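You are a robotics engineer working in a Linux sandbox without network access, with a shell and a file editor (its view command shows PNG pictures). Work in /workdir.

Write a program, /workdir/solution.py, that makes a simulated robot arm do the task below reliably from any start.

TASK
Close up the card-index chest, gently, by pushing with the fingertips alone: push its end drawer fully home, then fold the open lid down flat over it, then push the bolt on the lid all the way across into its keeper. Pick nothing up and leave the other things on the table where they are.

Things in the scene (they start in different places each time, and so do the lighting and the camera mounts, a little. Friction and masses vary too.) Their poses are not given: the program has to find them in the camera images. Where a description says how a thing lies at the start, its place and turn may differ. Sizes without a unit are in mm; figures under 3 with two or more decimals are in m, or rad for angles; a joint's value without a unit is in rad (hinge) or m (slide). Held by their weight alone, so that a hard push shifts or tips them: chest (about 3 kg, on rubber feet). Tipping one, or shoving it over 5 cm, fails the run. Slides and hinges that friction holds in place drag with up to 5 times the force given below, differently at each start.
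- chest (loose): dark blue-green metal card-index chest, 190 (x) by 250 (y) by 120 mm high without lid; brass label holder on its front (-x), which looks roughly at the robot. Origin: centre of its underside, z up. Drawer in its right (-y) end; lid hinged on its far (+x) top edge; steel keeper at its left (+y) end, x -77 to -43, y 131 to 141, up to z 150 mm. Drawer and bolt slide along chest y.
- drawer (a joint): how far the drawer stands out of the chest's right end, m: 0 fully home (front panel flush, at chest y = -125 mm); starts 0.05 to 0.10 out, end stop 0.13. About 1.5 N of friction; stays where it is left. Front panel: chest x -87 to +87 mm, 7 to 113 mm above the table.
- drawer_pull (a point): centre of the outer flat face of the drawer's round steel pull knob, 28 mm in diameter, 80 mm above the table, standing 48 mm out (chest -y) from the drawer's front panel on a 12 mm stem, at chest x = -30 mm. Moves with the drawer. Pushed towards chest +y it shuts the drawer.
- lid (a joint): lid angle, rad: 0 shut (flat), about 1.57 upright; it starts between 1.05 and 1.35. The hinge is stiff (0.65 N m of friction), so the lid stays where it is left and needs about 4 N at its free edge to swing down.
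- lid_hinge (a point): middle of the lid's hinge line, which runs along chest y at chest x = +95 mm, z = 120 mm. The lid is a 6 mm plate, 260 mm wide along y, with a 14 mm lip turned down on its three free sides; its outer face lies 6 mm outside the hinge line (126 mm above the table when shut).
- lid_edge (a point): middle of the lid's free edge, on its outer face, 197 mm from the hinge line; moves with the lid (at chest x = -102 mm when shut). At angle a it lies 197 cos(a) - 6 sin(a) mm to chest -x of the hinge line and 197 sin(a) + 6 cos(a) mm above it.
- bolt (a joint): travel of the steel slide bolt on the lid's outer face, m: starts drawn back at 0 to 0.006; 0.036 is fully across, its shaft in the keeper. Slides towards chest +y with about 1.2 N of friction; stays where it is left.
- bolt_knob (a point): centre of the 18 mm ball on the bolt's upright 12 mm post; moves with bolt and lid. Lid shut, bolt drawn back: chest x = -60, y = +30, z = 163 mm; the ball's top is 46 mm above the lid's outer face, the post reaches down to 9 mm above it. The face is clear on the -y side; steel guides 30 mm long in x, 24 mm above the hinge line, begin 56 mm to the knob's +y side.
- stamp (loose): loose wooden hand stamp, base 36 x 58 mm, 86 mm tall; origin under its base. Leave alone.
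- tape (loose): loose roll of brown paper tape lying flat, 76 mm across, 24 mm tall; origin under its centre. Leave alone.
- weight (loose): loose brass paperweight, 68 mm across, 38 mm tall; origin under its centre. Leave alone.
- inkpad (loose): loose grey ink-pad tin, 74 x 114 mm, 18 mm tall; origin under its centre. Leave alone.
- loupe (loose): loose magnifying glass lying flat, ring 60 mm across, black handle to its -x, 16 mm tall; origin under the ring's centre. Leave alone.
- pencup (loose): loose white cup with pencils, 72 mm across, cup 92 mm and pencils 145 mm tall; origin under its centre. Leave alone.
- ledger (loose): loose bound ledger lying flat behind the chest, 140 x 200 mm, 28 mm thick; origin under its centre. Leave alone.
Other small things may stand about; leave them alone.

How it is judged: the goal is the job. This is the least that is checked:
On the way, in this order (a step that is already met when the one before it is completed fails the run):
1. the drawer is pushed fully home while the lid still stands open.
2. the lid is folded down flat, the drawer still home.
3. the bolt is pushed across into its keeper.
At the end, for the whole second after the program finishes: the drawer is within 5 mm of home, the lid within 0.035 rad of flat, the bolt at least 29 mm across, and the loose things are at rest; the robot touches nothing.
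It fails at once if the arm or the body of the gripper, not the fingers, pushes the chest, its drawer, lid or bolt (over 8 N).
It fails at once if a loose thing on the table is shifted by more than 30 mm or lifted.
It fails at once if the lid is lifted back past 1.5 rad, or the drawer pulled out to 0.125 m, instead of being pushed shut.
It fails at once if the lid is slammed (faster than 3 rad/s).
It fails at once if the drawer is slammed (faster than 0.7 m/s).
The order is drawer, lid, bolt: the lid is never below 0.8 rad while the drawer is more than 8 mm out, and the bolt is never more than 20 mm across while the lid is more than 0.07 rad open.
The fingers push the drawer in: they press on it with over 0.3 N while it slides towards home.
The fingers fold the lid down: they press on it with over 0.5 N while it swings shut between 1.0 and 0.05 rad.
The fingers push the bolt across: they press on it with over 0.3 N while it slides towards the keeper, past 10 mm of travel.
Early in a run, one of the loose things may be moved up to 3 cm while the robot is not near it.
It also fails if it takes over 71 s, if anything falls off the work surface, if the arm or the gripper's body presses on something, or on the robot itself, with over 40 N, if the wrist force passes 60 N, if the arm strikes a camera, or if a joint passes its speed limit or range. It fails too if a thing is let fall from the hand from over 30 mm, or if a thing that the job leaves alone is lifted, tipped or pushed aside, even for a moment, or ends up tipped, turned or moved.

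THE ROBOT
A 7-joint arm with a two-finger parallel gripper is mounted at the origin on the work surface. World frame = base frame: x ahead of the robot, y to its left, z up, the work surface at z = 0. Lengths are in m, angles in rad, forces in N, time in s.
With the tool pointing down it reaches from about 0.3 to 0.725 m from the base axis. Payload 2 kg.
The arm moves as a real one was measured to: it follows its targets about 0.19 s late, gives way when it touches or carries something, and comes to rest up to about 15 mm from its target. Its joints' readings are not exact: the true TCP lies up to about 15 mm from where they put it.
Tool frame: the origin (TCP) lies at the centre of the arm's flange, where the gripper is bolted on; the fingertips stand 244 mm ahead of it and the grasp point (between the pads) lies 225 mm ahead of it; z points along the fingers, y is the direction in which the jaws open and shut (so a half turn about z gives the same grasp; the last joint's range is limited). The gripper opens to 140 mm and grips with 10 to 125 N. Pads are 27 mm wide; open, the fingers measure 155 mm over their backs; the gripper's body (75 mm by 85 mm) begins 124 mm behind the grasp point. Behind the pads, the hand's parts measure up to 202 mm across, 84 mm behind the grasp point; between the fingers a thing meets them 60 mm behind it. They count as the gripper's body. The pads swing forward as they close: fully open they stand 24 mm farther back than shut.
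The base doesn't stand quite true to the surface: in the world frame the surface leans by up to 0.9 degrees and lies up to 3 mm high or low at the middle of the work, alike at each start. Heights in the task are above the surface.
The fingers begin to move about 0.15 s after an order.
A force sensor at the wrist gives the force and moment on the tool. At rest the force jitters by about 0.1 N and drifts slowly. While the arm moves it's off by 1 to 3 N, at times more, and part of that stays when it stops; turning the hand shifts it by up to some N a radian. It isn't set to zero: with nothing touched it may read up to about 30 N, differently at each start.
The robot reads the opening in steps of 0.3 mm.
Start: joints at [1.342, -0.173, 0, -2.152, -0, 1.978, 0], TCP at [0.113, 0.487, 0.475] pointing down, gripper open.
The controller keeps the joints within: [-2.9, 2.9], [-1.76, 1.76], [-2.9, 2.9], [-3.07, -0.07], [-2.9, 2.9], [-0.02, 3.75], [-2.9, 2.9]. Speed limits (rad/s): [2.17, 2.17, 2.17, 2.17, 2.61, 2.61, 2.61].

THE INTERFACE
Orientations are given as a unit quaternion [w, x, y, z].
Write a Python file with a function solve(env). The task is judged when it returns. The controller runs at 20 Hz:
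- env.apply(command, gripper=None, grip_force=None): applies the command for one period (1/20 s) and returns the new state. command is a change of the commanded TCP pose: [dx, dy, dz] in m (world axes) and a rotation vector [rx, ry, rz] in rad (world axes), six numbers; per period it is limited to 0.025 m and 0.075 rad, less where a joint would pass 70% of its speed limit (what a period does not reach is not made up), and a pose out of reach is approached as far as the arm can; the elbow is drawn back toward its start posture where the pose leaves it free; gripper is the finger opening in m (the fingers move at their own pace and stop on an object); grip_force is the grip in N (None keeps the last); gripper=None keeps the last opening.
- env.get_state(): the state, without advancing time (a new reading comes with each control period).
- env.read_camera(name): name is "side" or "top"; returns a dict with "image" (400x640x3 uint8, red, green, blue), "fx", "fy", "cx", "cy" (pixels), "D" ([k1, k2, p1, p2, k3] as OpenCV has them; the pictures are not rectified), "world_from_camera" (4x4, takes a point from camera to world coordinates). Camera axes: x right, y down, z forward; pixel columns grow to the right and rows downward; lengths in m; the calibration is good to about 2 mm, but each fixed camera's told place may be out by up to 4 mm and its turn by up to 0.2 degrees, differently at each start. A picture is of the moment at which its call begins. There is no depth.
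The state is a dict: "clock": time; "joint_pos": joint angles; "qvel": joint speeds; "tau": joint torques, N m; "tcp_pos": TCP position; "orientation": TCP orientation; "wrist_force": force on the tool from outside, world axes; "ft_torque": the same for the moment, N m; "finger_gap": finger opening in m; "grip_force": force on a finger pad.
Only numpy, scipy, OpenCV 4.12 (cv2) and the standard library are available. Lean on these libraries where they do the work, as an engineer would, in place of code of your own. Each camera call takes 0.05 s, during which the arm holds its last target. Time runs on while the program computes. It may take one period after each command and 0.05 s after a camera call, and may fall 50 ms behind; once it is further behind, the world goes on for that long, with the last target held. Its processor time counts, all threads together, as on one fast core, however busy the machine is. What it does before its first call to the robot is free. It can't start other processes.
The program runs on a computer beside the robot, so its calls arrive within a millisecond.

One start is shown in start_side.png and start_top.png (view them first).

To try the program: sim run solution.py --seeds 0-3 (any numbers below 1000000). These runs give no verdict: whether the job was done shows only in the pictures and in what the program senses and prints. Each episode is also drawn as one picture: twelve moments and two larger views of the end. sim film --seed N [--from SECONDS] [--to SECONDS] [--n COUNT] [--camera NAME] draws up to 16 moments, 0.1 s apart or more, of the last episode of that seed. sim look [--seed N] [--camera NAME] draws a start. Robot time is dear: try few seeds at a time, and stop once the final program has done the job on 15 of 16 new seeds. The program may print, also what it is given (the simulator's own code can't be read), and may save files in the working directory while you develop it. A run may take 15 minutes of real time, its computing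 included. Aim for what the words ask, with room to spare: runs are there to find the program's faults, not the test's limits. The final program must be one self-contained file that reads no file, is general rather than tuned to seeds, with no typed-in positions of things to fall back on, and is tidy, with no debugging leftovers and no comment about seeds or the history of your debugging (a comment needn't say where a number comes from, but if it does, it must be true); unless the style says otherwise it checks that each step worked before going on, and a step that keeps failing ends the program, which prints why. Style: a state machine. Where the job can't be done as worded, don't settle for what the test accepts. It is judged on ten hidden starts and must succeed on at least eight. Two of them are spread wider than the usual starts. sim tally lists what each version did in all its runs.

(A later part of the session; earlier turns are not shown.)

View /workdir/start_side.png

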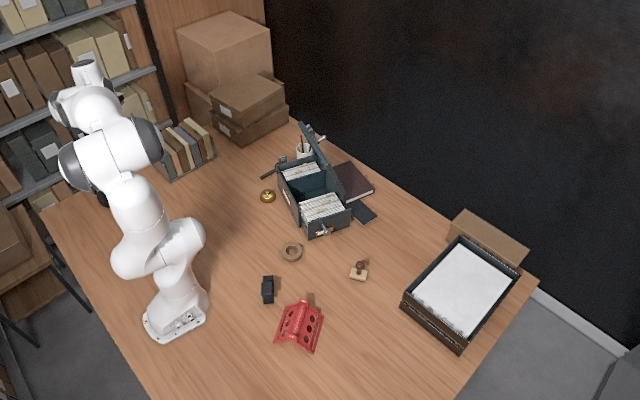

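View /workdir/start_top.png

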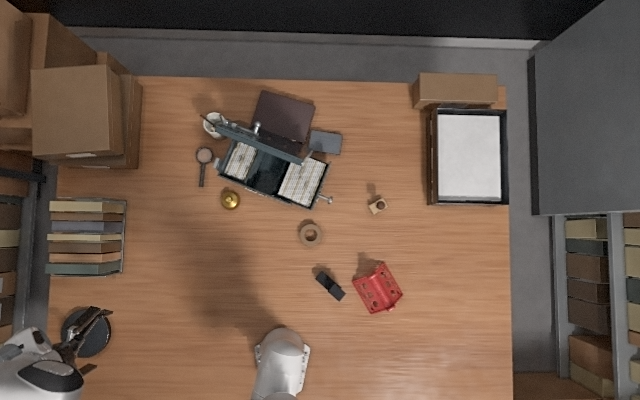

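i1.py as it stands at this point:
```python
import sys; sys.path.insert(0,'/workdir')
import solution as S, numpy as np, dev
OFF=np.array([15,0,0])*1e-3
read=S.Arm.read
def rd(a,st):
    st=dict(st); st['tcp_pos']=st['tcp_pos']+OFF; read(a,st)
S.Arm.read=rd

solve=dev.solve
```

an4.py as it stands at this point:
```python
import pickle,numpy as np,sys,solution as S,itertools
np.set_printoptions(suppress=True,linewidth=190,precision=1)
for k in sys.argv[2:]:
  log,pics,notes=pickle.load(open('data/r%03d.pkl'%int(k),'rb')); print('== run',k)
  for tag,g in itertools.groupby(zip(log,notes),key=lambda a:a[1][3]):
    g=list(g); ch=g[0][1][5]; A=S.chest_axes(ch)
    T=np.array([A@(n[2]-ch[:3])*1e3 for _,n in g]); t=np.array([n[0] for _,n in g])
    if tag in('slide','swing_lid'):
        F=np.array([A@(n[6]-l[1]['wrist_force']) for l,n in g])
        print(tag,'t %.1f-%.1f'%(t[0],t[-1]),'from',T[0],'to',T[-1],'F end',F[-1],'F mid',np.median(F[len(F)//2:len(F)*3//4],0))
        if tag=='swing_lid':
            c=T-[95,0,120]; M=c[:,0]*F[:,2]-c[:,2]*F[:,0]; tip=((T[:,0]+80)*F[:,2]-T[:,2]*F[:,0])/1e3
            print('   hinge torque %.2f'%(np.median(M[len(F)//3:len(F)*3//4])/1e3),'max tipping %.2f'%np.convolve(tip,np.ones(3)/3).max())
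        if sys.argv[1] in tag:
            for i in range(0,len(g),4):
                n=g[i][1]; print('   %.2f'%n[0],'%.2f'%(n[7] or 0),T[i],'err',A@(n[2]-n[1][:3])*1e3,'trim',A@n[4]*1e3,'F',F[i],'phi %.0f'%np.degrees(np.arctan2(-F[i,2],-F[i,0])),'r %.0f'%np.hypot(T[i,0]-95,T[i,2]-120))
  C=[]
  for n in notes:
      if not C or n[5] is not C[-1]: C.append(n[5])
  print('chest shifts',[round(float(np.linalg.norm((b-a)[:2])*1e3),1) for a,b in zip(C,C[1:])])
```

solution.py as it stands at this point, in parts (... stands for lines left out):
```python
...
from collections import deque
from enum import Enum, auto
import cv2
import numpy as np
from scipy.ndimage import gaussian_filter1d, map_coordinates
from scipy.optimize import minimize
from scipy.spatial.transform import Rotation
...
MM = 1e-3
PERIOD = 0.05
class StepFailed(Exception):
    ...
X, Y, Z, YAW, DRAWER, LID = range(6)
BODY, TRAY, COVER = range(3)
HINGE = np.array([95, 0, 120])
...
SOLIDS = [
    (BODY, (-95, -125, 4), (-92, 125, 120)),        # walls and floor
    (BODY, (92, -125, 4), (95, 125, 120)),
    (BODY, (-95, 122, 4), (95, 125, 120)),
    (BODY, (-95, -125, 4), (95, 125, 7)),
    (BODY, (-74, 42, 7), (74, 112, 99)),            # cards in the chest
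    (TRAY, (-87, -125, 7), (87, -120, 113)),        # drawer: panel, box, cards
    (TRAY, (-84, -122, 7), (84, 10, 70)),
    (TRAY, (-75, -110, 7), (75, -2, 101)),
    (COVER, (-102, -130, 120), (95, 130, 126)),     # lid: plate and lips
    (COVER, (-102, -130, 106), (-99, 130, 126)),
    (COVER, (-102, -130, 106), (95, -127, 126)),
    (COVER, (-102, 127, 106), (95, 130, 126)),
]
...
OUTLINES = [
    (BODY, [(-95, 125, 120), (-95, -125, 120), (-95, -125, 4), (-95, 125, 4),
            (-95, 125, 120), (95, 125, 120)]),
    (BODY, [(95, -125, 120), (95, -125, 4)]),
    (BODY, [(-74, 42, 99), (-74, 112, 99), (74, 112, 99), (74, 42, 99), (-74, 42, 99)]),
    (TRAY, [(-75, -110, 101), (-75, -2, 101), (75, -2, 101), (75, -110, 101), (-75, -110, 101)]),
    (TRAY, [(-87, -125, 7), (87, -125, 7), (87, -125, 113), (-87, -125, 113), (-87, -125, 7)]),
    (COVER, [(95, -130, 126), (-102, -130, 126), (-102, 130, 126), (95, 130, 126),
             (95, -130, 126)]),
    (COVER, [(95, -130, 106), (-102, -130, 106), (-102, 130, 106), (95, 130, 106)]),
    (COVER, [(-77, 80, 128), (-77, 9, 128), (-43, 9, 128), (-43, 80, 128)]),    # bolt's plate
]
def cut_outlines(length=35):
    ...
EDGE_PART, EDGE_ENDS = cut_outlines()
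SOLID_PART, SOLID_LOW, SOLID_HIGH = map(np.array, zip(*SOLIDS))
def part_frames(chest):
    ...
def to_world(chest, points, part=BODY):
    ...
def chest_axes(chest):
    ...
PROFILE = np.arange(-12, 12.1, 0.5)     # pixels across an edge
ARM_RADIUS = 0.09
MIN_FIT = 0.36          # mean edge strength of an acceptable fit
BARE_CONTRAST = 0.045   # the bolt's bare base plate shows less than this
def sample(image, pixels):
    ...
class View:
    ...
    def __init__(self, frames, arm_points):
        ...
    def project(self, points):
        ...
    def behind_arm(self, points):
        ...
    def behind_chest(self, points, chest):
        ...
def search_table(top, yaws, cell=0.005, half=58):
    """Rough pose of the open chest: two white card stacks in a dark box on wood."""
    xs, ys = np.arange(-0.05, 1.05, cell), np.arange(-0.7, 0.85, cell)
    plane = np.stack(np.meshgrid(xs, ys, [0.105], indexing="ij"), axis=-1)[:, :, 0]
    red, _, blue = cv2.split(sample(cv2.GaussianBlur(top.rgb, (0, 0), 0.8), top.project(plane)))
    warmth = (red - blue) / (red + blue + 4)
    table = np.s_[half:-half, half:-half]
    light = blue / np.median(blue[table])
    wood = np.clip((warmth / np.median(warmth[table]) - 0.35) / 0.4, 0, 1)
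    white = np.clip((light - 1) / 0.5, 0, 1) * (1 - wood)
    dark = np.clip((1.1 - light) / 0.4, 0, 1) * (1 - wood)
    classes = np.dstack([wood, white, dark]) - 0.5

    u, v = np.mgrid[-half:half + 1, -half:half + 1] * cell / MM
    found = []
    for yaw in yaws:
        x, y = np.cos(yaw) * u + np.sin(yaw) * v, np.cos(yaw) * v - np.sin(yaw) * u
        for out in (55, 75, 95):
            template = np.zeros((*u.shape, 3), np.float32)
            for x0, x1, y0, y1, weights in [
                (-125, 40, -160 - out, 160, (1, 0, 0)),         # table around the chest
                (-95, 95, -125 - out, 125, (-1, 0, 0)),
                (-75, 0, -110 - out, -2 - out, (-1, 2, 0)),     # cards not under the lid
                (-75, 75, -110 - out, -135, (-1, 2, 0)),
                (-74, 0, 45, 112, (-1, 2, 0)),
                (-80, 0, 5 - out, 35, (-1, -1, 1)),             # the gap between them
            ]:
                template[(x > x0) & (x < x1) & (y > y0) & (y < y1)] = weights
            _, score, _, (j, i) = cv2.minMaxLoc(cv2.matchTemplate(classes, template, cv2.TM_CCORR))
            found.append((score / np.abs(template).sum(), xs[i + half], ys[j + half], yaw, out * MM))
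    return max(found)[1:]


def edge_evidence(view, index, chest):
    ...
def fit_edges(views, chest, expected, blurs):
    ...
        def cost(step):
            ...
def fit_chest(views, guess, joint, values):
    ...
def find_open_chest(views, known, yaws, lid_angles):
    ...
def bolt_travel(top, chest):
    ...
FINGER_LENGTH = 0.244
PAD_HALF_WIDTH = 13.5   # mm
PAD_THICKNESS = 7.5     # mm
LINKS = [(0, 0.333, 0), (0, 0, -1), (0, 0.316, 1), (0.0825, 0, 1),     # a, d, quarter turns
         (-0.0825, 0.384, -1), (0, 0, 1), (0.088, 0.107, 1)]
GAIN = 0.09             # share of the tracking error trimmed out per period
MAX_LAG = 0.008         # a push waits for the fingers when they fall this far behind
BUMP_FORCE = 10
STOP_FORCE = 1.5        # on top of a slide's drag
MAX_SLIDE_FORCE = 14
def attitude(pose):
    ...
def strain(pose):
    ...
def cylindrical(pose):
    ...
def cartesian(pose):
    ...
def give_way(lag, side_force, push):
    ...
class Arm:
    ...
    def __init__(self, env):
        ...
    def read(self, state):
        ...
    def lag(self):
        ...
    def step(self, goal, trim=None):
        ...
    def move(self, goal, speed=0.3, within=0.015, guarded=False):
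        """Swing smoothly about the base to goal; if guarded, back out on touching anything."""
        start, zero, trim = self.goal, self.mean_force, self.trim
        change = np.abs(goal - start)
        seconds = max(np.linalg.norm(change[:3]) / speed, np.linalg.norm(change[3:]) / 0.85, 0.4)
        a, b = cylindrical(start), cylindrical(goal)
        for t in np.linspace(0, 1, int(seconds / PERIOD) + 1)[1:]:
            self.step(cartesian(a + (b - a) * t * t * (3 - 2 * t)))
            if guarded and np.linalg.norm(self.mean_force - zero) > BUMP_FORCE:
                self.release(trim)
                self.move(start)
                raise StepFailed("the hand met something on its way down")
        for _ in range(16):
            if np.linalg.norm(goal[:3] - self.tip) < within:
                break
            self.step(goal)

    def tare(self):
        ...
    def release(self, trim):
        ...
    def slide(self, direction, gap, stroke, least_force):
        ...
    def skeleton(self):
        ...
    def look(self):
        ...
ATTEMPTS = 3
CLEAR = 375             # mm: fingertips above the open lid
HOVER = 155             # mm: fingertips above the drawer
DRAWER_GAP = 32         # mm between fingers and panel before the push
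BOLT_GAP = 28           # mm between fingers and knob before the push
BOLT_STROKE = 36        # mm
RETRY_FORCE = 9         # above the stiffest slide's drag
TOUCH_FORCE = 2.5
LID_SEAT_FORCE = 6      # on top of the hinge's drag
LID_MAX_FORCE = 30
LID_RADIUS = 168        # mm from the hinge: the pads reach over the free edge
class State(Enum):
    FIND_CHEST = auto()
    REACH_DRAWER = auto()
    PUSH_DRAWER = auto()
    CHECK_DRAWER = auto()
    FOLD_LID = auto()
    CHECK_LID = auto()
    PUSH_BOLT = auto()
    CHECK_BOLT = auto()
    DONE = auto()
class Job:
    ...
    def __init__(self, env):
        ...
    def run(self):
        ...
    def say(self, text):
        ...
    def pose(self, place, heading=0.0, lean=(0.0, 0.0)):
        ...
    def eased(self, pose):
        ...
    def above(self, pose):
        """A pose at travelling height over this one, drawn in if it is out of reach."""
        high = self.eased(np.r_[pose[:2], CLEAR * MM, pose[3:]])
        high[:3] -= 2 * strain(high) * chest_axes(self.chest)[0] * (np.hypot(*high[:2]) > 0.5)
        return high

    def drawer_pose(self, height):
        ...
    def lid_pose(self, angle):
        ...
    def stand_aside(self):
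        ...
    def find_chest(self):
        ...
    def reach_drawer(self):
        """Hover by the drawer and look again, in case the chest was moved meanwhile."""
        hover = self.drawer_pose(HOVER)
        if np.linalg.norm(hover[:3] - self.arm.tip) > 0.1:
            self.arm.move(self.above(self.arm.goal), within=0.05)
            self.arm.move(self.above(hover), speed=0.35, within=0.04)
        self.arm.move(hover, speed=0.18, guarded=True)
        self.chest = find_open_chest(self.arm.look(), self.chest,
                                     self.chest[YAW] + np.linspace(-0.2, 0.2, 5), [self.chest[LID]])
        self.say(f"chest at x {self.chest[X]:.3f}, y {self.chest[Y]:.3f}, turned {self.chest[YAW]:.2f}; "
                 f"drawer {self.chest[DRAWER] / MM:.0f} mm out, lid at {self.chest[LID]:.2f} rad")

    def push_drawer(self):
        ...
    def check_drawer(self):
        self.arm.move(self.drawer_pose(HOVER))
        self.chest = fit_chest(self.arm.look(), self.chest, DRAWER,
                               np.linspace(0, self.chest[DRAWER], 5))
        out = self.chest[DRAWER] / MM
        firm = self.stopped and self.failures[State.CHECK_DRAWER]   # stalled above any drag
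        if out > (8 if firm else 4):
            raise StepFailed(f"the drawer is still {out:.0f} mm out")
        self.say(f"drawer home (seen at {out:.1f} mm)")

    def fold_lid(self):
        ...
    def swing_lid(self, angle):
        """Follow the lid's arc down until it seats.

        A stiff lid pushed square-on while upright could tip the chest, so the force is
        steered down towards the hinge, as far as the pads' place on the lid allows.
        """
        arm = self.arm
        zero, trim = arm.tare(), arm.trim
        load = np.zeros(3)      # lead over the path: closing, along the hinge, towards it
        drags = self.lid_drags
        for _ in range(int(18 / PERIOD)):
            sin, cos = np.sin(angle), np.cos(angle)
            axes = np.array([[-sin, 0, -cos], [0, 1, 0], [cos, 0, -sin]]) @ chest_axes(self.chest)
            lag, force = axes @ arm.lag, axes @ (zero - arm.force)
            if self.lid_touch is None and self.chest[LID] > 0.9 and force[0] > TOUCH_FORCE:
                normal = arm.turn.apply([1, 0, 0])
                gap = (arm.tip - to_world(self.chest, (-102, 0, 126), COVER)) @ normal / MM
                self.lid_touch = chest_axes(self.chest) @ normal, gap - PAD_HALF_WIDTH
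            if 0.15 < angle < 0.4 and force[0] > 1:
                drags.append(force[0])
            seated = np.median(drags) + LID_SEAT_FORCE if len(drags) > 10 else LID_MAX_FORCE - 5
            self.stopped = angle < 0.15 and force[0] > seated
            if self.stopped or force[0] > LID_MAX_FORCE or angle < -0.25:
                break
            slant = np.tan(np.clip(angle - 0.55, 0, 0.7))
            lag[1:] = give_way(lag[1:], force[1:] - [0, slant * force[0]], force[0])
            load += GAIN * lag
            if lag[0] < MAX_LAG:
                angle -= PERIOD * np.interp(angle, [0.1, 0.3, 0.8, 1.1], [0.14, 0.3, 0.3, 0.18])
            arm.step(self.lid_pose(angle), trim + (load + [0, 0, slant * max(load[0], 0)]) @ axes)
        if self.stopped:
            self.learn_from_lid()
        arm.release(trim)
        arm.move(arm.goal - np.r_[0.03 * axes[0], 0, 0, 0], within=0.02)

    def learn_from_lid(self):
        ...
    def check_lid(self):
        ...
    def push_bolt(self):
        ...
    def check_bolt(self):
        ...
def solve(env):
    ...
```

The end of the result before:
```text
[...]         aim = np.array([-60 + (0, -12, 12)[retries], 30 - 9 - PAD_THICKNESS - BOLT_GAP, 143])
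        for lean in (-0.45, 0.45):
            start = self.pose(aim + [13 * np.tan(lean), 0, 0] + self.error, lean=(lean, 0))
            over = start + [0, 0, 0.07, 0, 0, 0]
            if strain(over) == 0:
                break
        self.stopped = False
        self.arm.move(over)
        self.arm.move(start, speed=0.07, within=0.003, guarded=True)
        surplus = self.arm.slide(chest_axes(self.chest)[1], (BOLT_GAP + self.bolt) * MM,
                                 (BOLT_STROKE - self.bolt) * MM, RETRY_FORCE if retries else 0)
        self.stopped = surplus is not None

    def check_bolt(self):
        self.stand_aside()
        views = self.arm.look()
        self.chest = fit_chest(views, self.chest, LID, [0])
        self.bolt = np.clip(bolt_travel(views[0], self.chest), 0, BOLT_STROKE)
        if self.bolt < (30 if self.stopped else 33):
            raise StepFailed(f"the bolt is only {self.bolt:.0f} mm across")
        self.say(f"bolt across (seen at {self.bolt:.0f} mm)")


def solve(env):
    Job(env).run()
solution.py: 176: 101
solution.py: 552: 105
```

```bash
cd /workdir; python3 - <<'E'
s=open('solution.py').read()
def rep(a,b):
    global s
    assert s.count(a)==1,a
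    s=s.replace(a,b)
rep("        drags = self.lid_drags\n","        drags, heights = self.lid_drags, deque(maxlen=4)\n")
rep('''            self.stopped = angle < 0.15 and force[0] > seated
''','''            heights.append(arm.tip[2])
            stalled = np.ptp(heights) < 0.001
            self.stopped = angle < 0.15 and stalled and force[0] > seated
''')
rep("change = np.abs(goal - start)","change = goal - start")
rep('''        high[:3] -= 2 * strain(high) * chest_axes(self.chest)[0] * (np.hypot(*high[:2]) > 0.5)
''','''        if np.hypot(*high[:2]) > 0.5:
            high[:3] -= 2 * strain(high) * chest_axes(self.chest)[0]
''')
rep('''        self.say(f"chest at x {self.chest[X]:.3f}, y {self.chest[Y]:.3f}, turned {self.chest[YAW]:.2f}; "
                 f"drawer {self.chest[DRAWER] / MM:.0f} mm out, lid at {self.chest[LID]:.2f} rad")''','''        x, y, _, yaw, drawer, lid = self.chest[:6]
        self.say(f"chest at x {x:.3f}, y {y:.3f}, turned {yaw:.2f} rad; "
                 f"drawer {drawer / MM:.0f} mm out, lid at {lid:.2f} rad")''')
rep('''            found.append((score / np.abs(template).sum(), xs[i + half], ys[j + half], yaw, out * MM))''','''            score /= np.abs(template).sum()
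            found.append((score, xs[i + half], ys[j + half], yaw, out * MM))''')
rep("        firm = self.stopped and self.failures[State.CHECK_DRAWER]   # stalled above any drag\n","        # A repeated push stalls above any drag, which is surer than the pictures' last mm.\n        firm = self.stopped and self.failures[State.CHECK_DRAWER]\n")
open('solution.py','w').write(s)
E
cat > i7.py <<'E'
import sys; sys.path.insert(0,'/workdir')
import solution as S, dev
pb=S.Job.push_bolt
def f(j):
    st=S.strain; S.strain=lambda p:1
    try: pb(j)
    finally: S.strain=st
S.Job.push_bolt=f
solve=dev.solve
E
sim run i1.py --seeds 107; sim run i7.py --seeds 106; python3 an4.py none 23 24
```

```text
seed 107: ran (37.68 s, 1.03 s of it while the program computed)
  peaks (forces smoothed over 0.04 s; joint_speed as a share of its limit): {'wrist_N': 9.65, 'joint_speed': 0.54}
  printed:
      6.1 s  chest at x 0.493, y 0.092, turned -0.04 rad; drawer 52 mm out, lid at 1.16 rad
     13.1 s  drawer home (seen at -4.1 mm)
     26.8 s  lid flat (seen at 0.007 rad)
     36.1 s  bolt across (seen at 35 mm)
     36.1 s  the chest is closed and bolted
    height err [20.         -3.50840562 -0.07839227]
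    saved 23
seed 107 drawn, picture: /workdir/pics/film_36_107.png
1 run
seed 106: ran (38.29 s, 0.84 s of it while the program computed)
  peaks (forces smoothed over 0.04 s; joint_speed as a share of its limit): {'wrist_N': 11.29, 'joint_speed': 0.53}
  printed:
      6.0 s  chest at x 0.588, y -0.053, turned -0.03 rad; drawer 63 mm out, lid at 1.35 rad
     13.6 s  drawer home (seen at -3.3 mm)
     28.5 s  lid flat (seen at 0.000 rad)
     36.7 s  bolt across (seen at 34 mm)
     36.7 s  the chest is closed and bolted
    height err [ 5.32862581 -2.50442005 -0.77295197]
    saved 24
seed 106 drawn, picture: /workdir/pics/film_37_106.png
1 run
== run 23
slide t 8.0-11.5 from [  40.7 -221.3   67.6] to [  48.7 -142.    75.4] F end [ 0.2  7.1 -0.5] F mid [-0.4  5.   0.1]
swing_lid t 17.3-24.5 from [ 85.  -35.6 286.4] to [-54.1 -40.2 125.9] F end [-0.7  0.7 -9.1] F mid [-4.5 -0.5 -1.4]
   hinge torque 0.64 max tipping 1.77
slide t 30.4-33.6 from [-45.  -17.7 142.8] to [-49.6  49.2 142.2] F end [ 1.4  6.4 -1.3] F mid [ 0.9  3.5 -0.4]
chest shifts [1.1, 4.6, 3.7]
== run 24
slide t 7.9-11.9 from [  42.7 -232.9   69.7] to [  45.7 -141.    75. ] F end [-0.4  7.7 -0.6] F mid [-0.5  5.2  0.2]
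swing_lid t 17.7-26.0 from [117.9 -37.4 286.5] to [-52.7 -37.  125.2] F end [ -1.5  -0.2 -10.3] F mid [-5.1  1.  -1.7]
   hinge torque 0.69 max tipping 1.57
slide t 31.4-34.4 from [-48.7 -15.9 135.8] to [-43.7  51.8 143.5] F end [-2.4  5.9  1. ] F mid [-0.3  4.3  0.7]
chest shifts [0.7, 1.0, 2.5]
```

```bash
cd /workdir; sim run solution.py --seeds 5000-5007
```

```text
seed 5000: ran (39.02 s, 0.82 s of it while the program computed)
  peaks (forces smoothed over 0.04 s; joint_speed as a share of its limit): {'wrist_N': 10.1, 'joint_speed': 0.52}
  printed:
      6.0 s  chest at x 0.565, y 0.121, turned -0.03 rad; drawer 66 mm out, lid at 1.27 rad
     13.7 s  drawer home (seen at -2.4 mm)
     28.3 s  lid flat (seen at 0.007 rad)
     37.5 s  bolt across (seen at 36 mm)
     37.5 s  the chest is closed and bolted
seed 5001: ran (37.88 s, 0.63 s of it while the program computed)
  peaks (forces smoothed over 0.04 s; joint_speed as a share of its limit): {'wrist_N': 10.22, 'joint_speed': 0.52}
  printed:
      5.5 s  chest at x 0.396, y 0.211, turned 0.29 rad; drawer 81 mm out, lid at 1.34 rad
     13.9 s  drawer home (seen at -2.2 mm)
     28.2 s  lid flat (seen at 0.012 rad)
     36.4 s  bolt across (seen at 36 mm)
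     36.4 s  the chest is closed and bolted
seed 5002: ran (37.99 s, 0.94 s of it while the program computed)
  peaks (forces smoothed over 0.04 s; joint_speed as a share of its limit): {'wrist_N': 11.3, 'joint_speed': 0.55}
  printed:
      6.3 s  chest at x 0.510, y 0.061, turned -0.09 rad; drawer 63 mm out, lid at 1.19 rad
     13.5 s  drawer home (seen at -0.5 mm)
     27.6 s  lid flat (seen at -0.065 rad)
     36.5 s  bolt across (seen at 34 mm)
     36.5 s  the chest is closed and bolted
seed 5003: ran (37.02 s, 0.52 s of it while the program computed)
  peaks (forces smoothed over 0.04 s; joint_speed as a share of its limit): {'wrist_N': 10.98, 'joint_speed': 0.52}
  printed:
      5.7 s  chest at x 0.451, y 0.006, turned 0.01 rad; drawer 61 mm out, lid at 1.28 rad
     13.2 s  drawer home (seen at -2.2 mm)
     27.3 s  lid flat (seen at 0.022 rad)
     35.5 s  bolt across (seen at 36 mm)
     35.5 s  the chest is closed and bolted
seed 5004: ran (39.38 s, 0.78 s of it while the program computed)
  peaks (forces smoothed over 0.04 s; joint_speed as a share of its limit): {'wrist_N': 11.65, 'joint_speed': 0.52}
  printed:
      6.2 s  chest at x 0.607, y 0.028, turned -0.22 rad; drawer 51 mm out, lid at 1.35 rad
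     13.8 s  drawer home (seen at -1.3 mm)
     28.6 s  lid flat (seen at 0.019 rad)
     37.9 s  bolt across (seen at 35 mm)
     37.9 s  the chest is closed and bolted
seed 5005: ran (37.75 s, 0.65 s of it while the program computed)
  peaks (forces smoothed over 0.04 s; joint_speed as a share of its limit): {'wrist_N': 10.58, 'joint_speed': 0.57}
  printed:
      5.5 s  chest at x 0.609, y 0.006, turned 0.31 rad; drawer 51 mm out, lid at 1.27 rad
     12.5 s  drawer home (seen at -1.6 mm)
     27.9 s  lid flat (seen at 0.007 rad)
     36.2 s  bolt across (seen at 36 mm)
     36.2 s  the chest is closed and bolted
seed 5006: ran (38.79 s, 0.54 s of it while the program computed)
  peaks (forces smoothed over 0.04 s; joint_speed as a share of its limit): {'wrist_N': 10.54, 'joint_speed': 0.52}
  printed:
      6.4 s  chest at x 0.561, y -0.065, turned -0.55 rad; drawer 84 mm out, lid at 1.25 rad
     14.1 s  drawer home (seen at -0.4 mm)
     28.4 s  lid flat (seen at -0.025 rad)
     37.3 s  bolt across (seen at 36 mm)
     37.3 s  the chest is closed and bolted
seed 5007: ran (36.48 s, 0.57 s of it while the program computed)
  peaks (forces smoothed over 0.04 s; joint_speed as a share of its limit): {'wrist_N': 10.88, 'joint_speed': 0.53}
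  printed:
      5.8 s  chest at x 0.581, y -0.058, turned 0.03 rad; drawer 89 mm out, lid at 1.08 rad
     13.6 s  drawer home (seen at -0.6 mm)
     27.0 s  lid flat (seen at 0.012 rad)
     35.0 s  bolt across (seen at 36 mm)
     35.0 s  the chest is closed and bolted
seed 5000 drawn, picture: /workdir/pics/film_45_5000.png
seed 5001 drawn, picture: /workdir/pics/film_45_5001.png
seed 5002 drawn, picture: /workdir/pics/film_45_5002.png
seed 5003 drawn, picture: /workdir/pics/film_45_5003.png
seed 5004 drawn, picture: /workdir/pics/film_45_5004.png
seed 5005 drawn, picture: /workdir/pics/film_45_5005.png
seed 5006 drawn, picture: /workdir/pics/film_45_5006.png
seed 5007 drawn, picture: /workdir/pics/film_45_5007.png
8 run
```

```bash
cd /workdir; sim run solution.py --seeds 5008-5015 | grep -v drawn; sim tally; python3 - <<'E'
import cv2,glob,numpy as np
ims=[]
for s in range(5000,5016):
    im=cv2.imread(glob.glob('pics/film_*_%d.png'%s)[0]); c=im[675+70:675+330,110:410]
    c=cv2.resize(c,None,fx=1.6,fy=1.6,interpolation=cv2.INTER_CUBIC); cv2.putText(c,str(s),(5,25),0,.8,(0,255,255),2); ims.append(c)
cv2.imwrite('a.png',np.vstack([np.hstack(ims[i:i+4]) for i in range(0,16,4)]))
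E
```

View /workdir/a.png

```text
seed 5008: ran (37.63 s, 0.73 s of it while the program computed)
  peaks (forces smoothed over 0.04 s; joint_speed as a share of its limit): {'wrist_N': 11.39, 'joint_speed': 0.53}
  printed:
      5.5 s  chest at x 0.468, y 0.012, turned 0.44 rad; drawer 60 mm out, lid at 1.32 rad
     12.4 s  drawer home (seen at -1.4 mm)
     27.4 s  lid flat (seen at 0.011 rad)
     36.1 s  bolt across (seen at 36 mm)
     36.1 s  the chest is closed and bolted
seed 5009: ran (38.06 s, 0.91 s of it while the program computed)
  peaks (forces smoothed over 0.04 s; joint_speed as a share of its limit): {'wrist_N': 8.87, 'joint_speed': 0.52}
  printed:
      6.1 s  chest at x 0.590, y 0.047, turned 0.07 rad; drawer 72 mm out, lid at 1.30 rad
     13.7 s  drawer home (seen at -3.1 mm)
     27.9 s  lid flat (seen at -0.008 rad)
     36.6 s  bolt across (seen at 36 mm)
     36.6 s  the chest is closed and bolted
seed 5010: ran (38.51 s, 0.81 s of it while the program computed)
  peaks (forces smoothed over 0.04 s; joint_speed as a share of its limit): {'wrist_N': 10.6, 'joint_speed': 0.52}
  printed:
      6.5 s  chest at x 0.567, y -0.033, turned -0.43 rad; drawer 98 mm out, lid at 1.07 rad
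     14.2 s  drawer home (seen at -0.1 mm)
     27.5 s  lid flat (seen at -0.042 rad)
     37.0 s  bolt across (seen at 34 mm)
     37.0 s  the chest is closed and bolted
seed 5011: ran (38.45 s, 0.5 s of it while the program computed)
  peaks (forces smoothed over 0.04 s; joint_speed as a share of its limit): {'wrist_N': 9.84, 'joint_speed': 0.52}
  printed:
      5.5 s  chest at x 0.570, y 0.059, turned 0.27 rad; drawer 95 mm out, lid at 1.29 rad
     13.7 s  drawer home (seen at 0.7 mm)
     28.9 s  lid flat (seen at 0.022 rad)
     37.0 s  bolt across (seen at 36 mm)
     37.0 s  the chest is closed and bolted
seed 5012: ran (37.0 s, 0.65 s of it while the program computed)
  peaks (forces smoothed over 0.04 s; joint_speed as a share of its limit): {'wrist_N': 10.02, 'joint_speed': 0.52}
  printed:
      5.7 s  chest at x 0.541, y 0.159, turned 0.18 rad; drawer 52 mm out, lid at 1.19 rad
     12.9 s  drawer home (seen at -3.1 mm)
     27.4 s  lid flat (seen at 0.004 rad)
     35.5 s  bolt across (seen at 35 mm)
     35.5 s  the chest is closed and bolted
seed 5013: ran (36.64 s, 0.74 s of it while the program computed)
  peaks (forces smoothed over 0.04 s; joint_speed as a share of its limit): {'wrist_N': 10.36, 'joint_speed': 0.53}
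  printed:
      5.9 s  chest at x 0.575, y 0.006, turned -0.02 rad; drawer 63 mm out, lid at 1.09 rad
     13.4 s  drawer home (seen at -4.4 mm)
     26.9 s  lid flat (seen at -0.007 rad)
     35.1 s  bolt across (seen at 34 mm)
     35.1 s  the chest is closed and bolted
seed 5014: ran (36.33 s, 0.88 s of it while the program computed)
  peaks (forces smoothed over 0.04 s; joint_speed as a share of its limit): {'wrist_N': 10.65, 'joint_speed': 0.53}
  printed:
      5.8 s  chest at x 0.475, y 0.073, turned 0.17 rad; drawer 49 mm out, lid at 1.34 rad
     12.4 s  drawer home (seen at -0.7 mm)
     26.8 s  lid flat (seen at 0.020 rad)
     34.8 s  bolt across (seen at 33 mm)
     34.8 s  the chest is closed and bolted
seed 5015: ran (38.15 s, 0.85 s of it while the program computed)
  peaks (forces smoothed over 0.04 s; joint_speed as a share of its limit): {'wrist_N': 11.86, 'joint_speed': 0.54}
  printed:
      5.9 s  chest at x 0.540, y -0.034, turned 0.11 rad; drawer 59 mm out, lid at 1.35 rad
     13.6 s  drawer home (seen at -2.1 mm)
     28.3 s  lid flat (seen at 0.018 rad)
     36.6 s  bolt across (seen at 36 mm)
     36.6 s  the chest is closed and bolted
8 run
versions 1-1: 2 runs
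version 2, grab.py: 10 runs, on seeds 2-11; peak wrist force 0 N, highest fall 0 mm, largest shift of a thing to be left alone 0 mm
version 3, exp1.py: 1 runs, on seeds 2; peak wrist force 35 N, highest fall 0 mm, largest shift of a thing to be left alone 0 mm
version 4, dev.py: 4 runs, on seeds 0-3; peak wrist force 13 N, highest fall 0 mm, largest shift of a thing to be left alone 0 mm
version 5, dev.py: 12 runs, on seeds 0-3,100-107; peak wrist force 12 N, highest fall 0 mm, largest shift of a thing to be left alone 0 mm
version 6, i1.py: 2 runs, on seeds 107; peak wrist force 11 N, highest fall 0 mm, largest shift of a thing to be left alone 0 mm
version 7, i2.py: 1 runs, on seeds 2; peak wrist force 12 N, highest fall 0 mm, largest shift of a thing to be left alone 0 mm
version 8, i3.py: 1 runs, on seeds 107; peak wrist force 11 N, highest fall 0 mm, largest shift of a thing to be left alone 0 mm
version 9, i4.py: 1 runs, on seeds 2; peak wrist force 12 N, highest fall 0 mm, largest shift of a thing to be left alone 0 mm
version 10, i5.py: 1 runs, on seeds 2; peak wrist force 11 N, highest fall 0 mm, largest shift of a thing to be left alone 0 mm
version 11, i6.py: 1 runs, on seeds 106; peak wrist force 11 N, highest fall 0 mm, largest shift of a thing to be left alone 0 mm
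version 12, i7.py: 1 runs, on seeds 106; peak wrist force 11 N, highest fall 0 mm, largest shift of a thing to be left alone 0 mm
version 13, solution.py as it stands: 16 runs, on seeds 5000-5015; peak wrist force 12 N, highest fall 0 mm, largest shift of a thing to be left alone 0 mm
```

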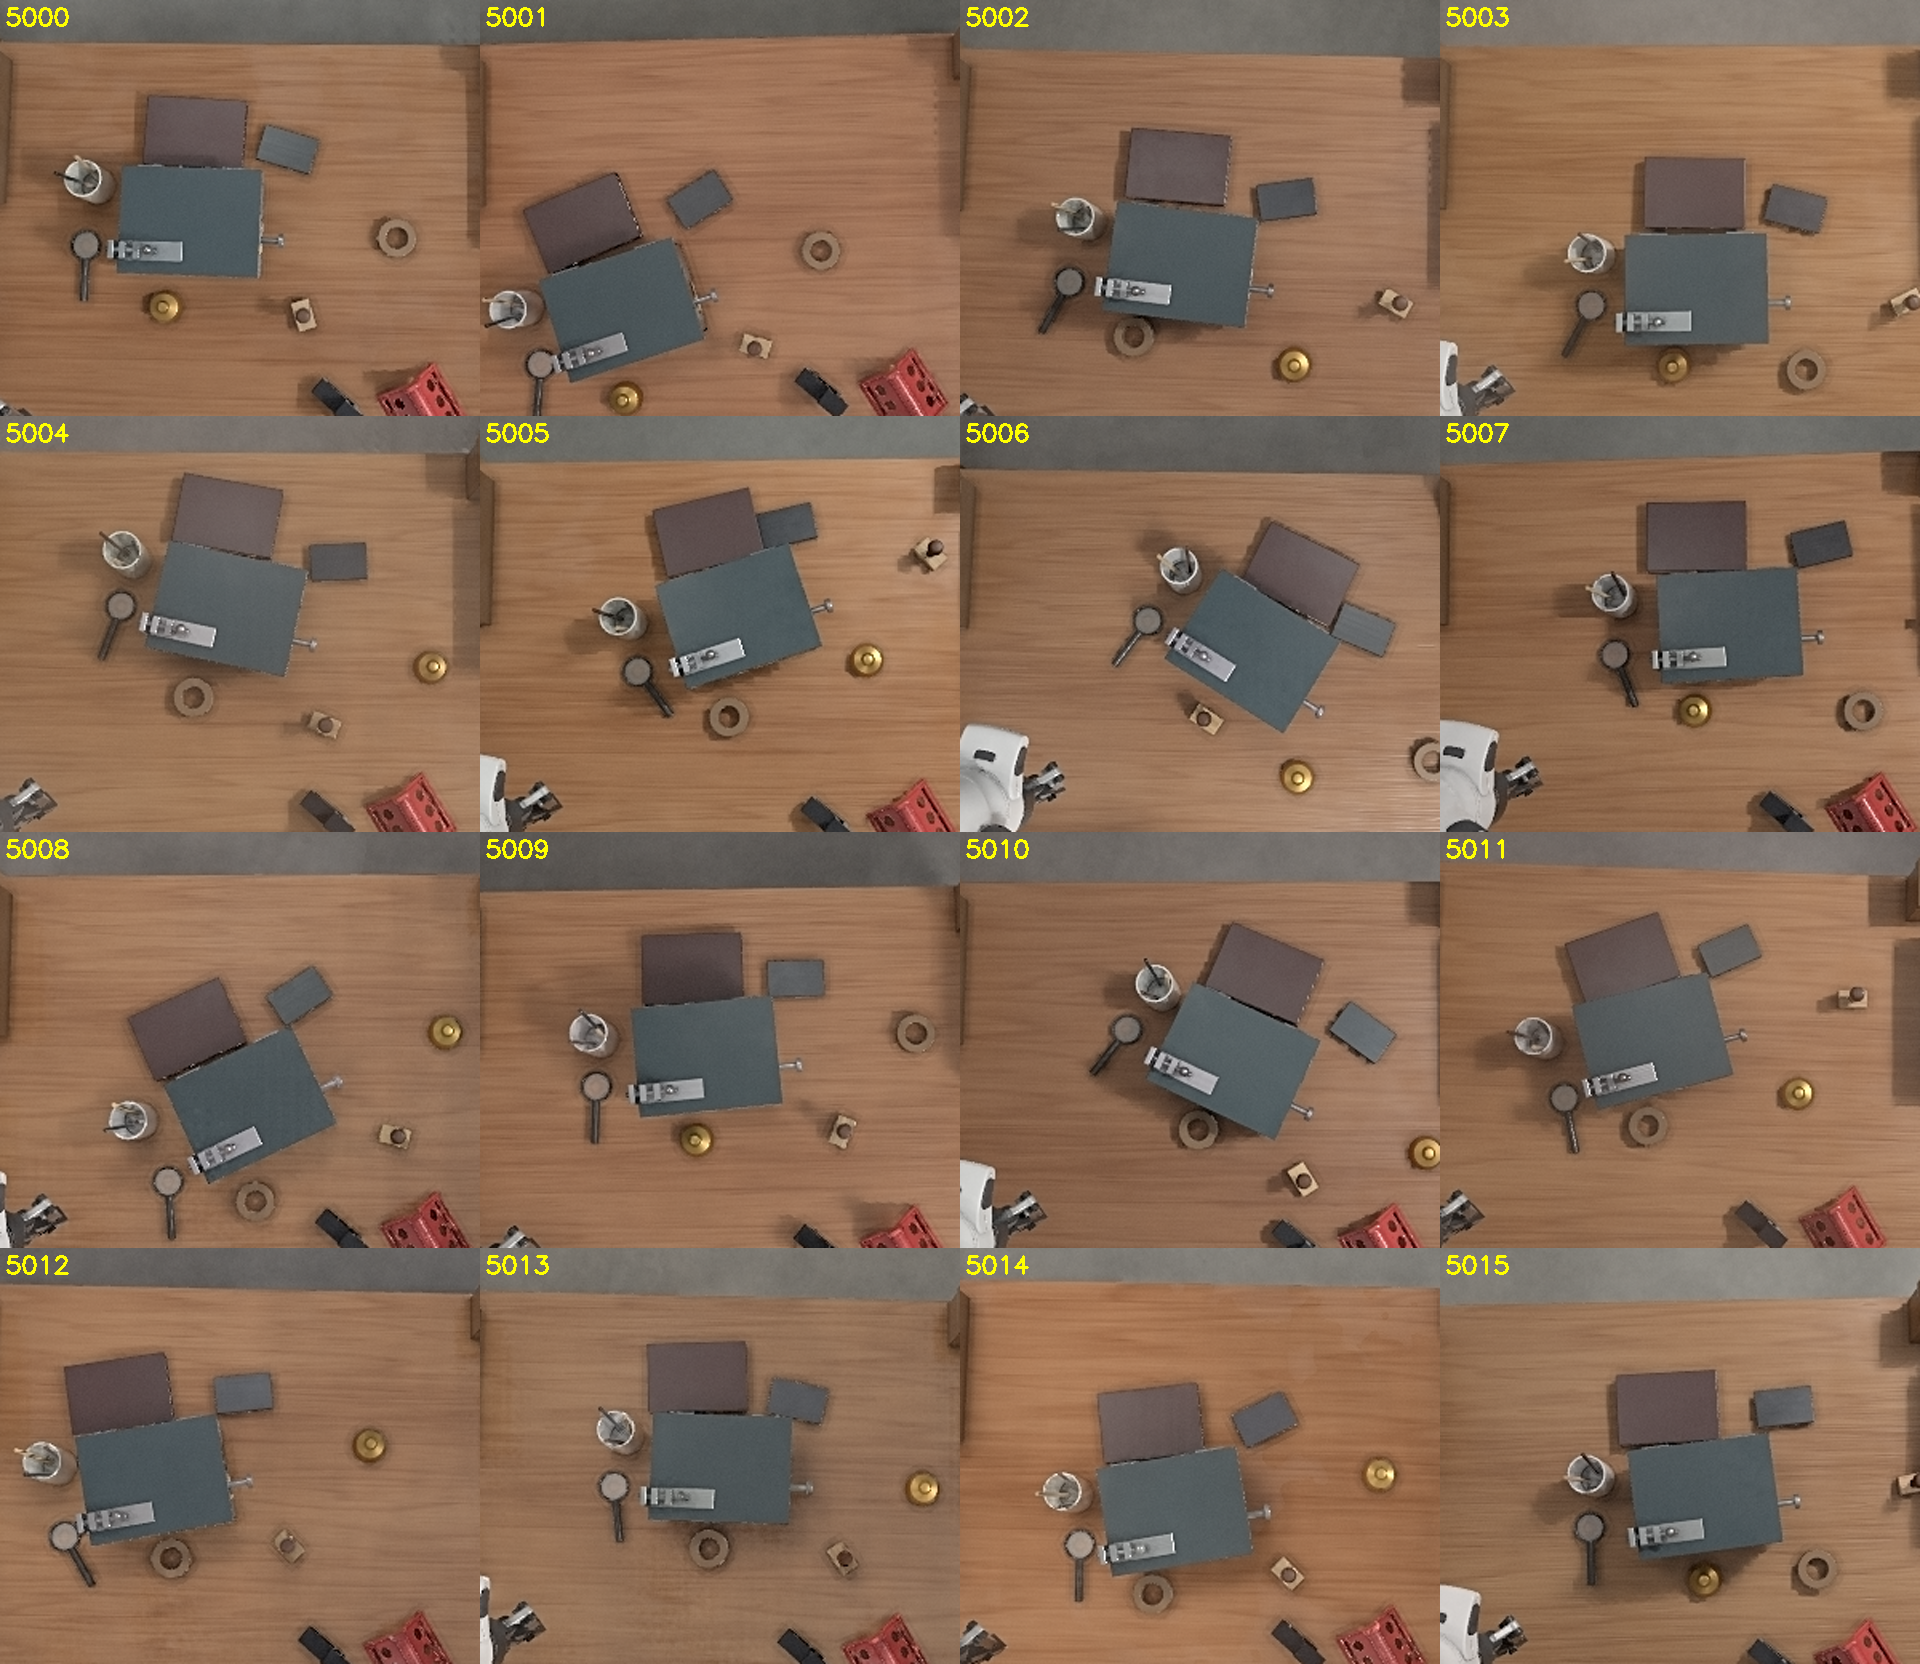

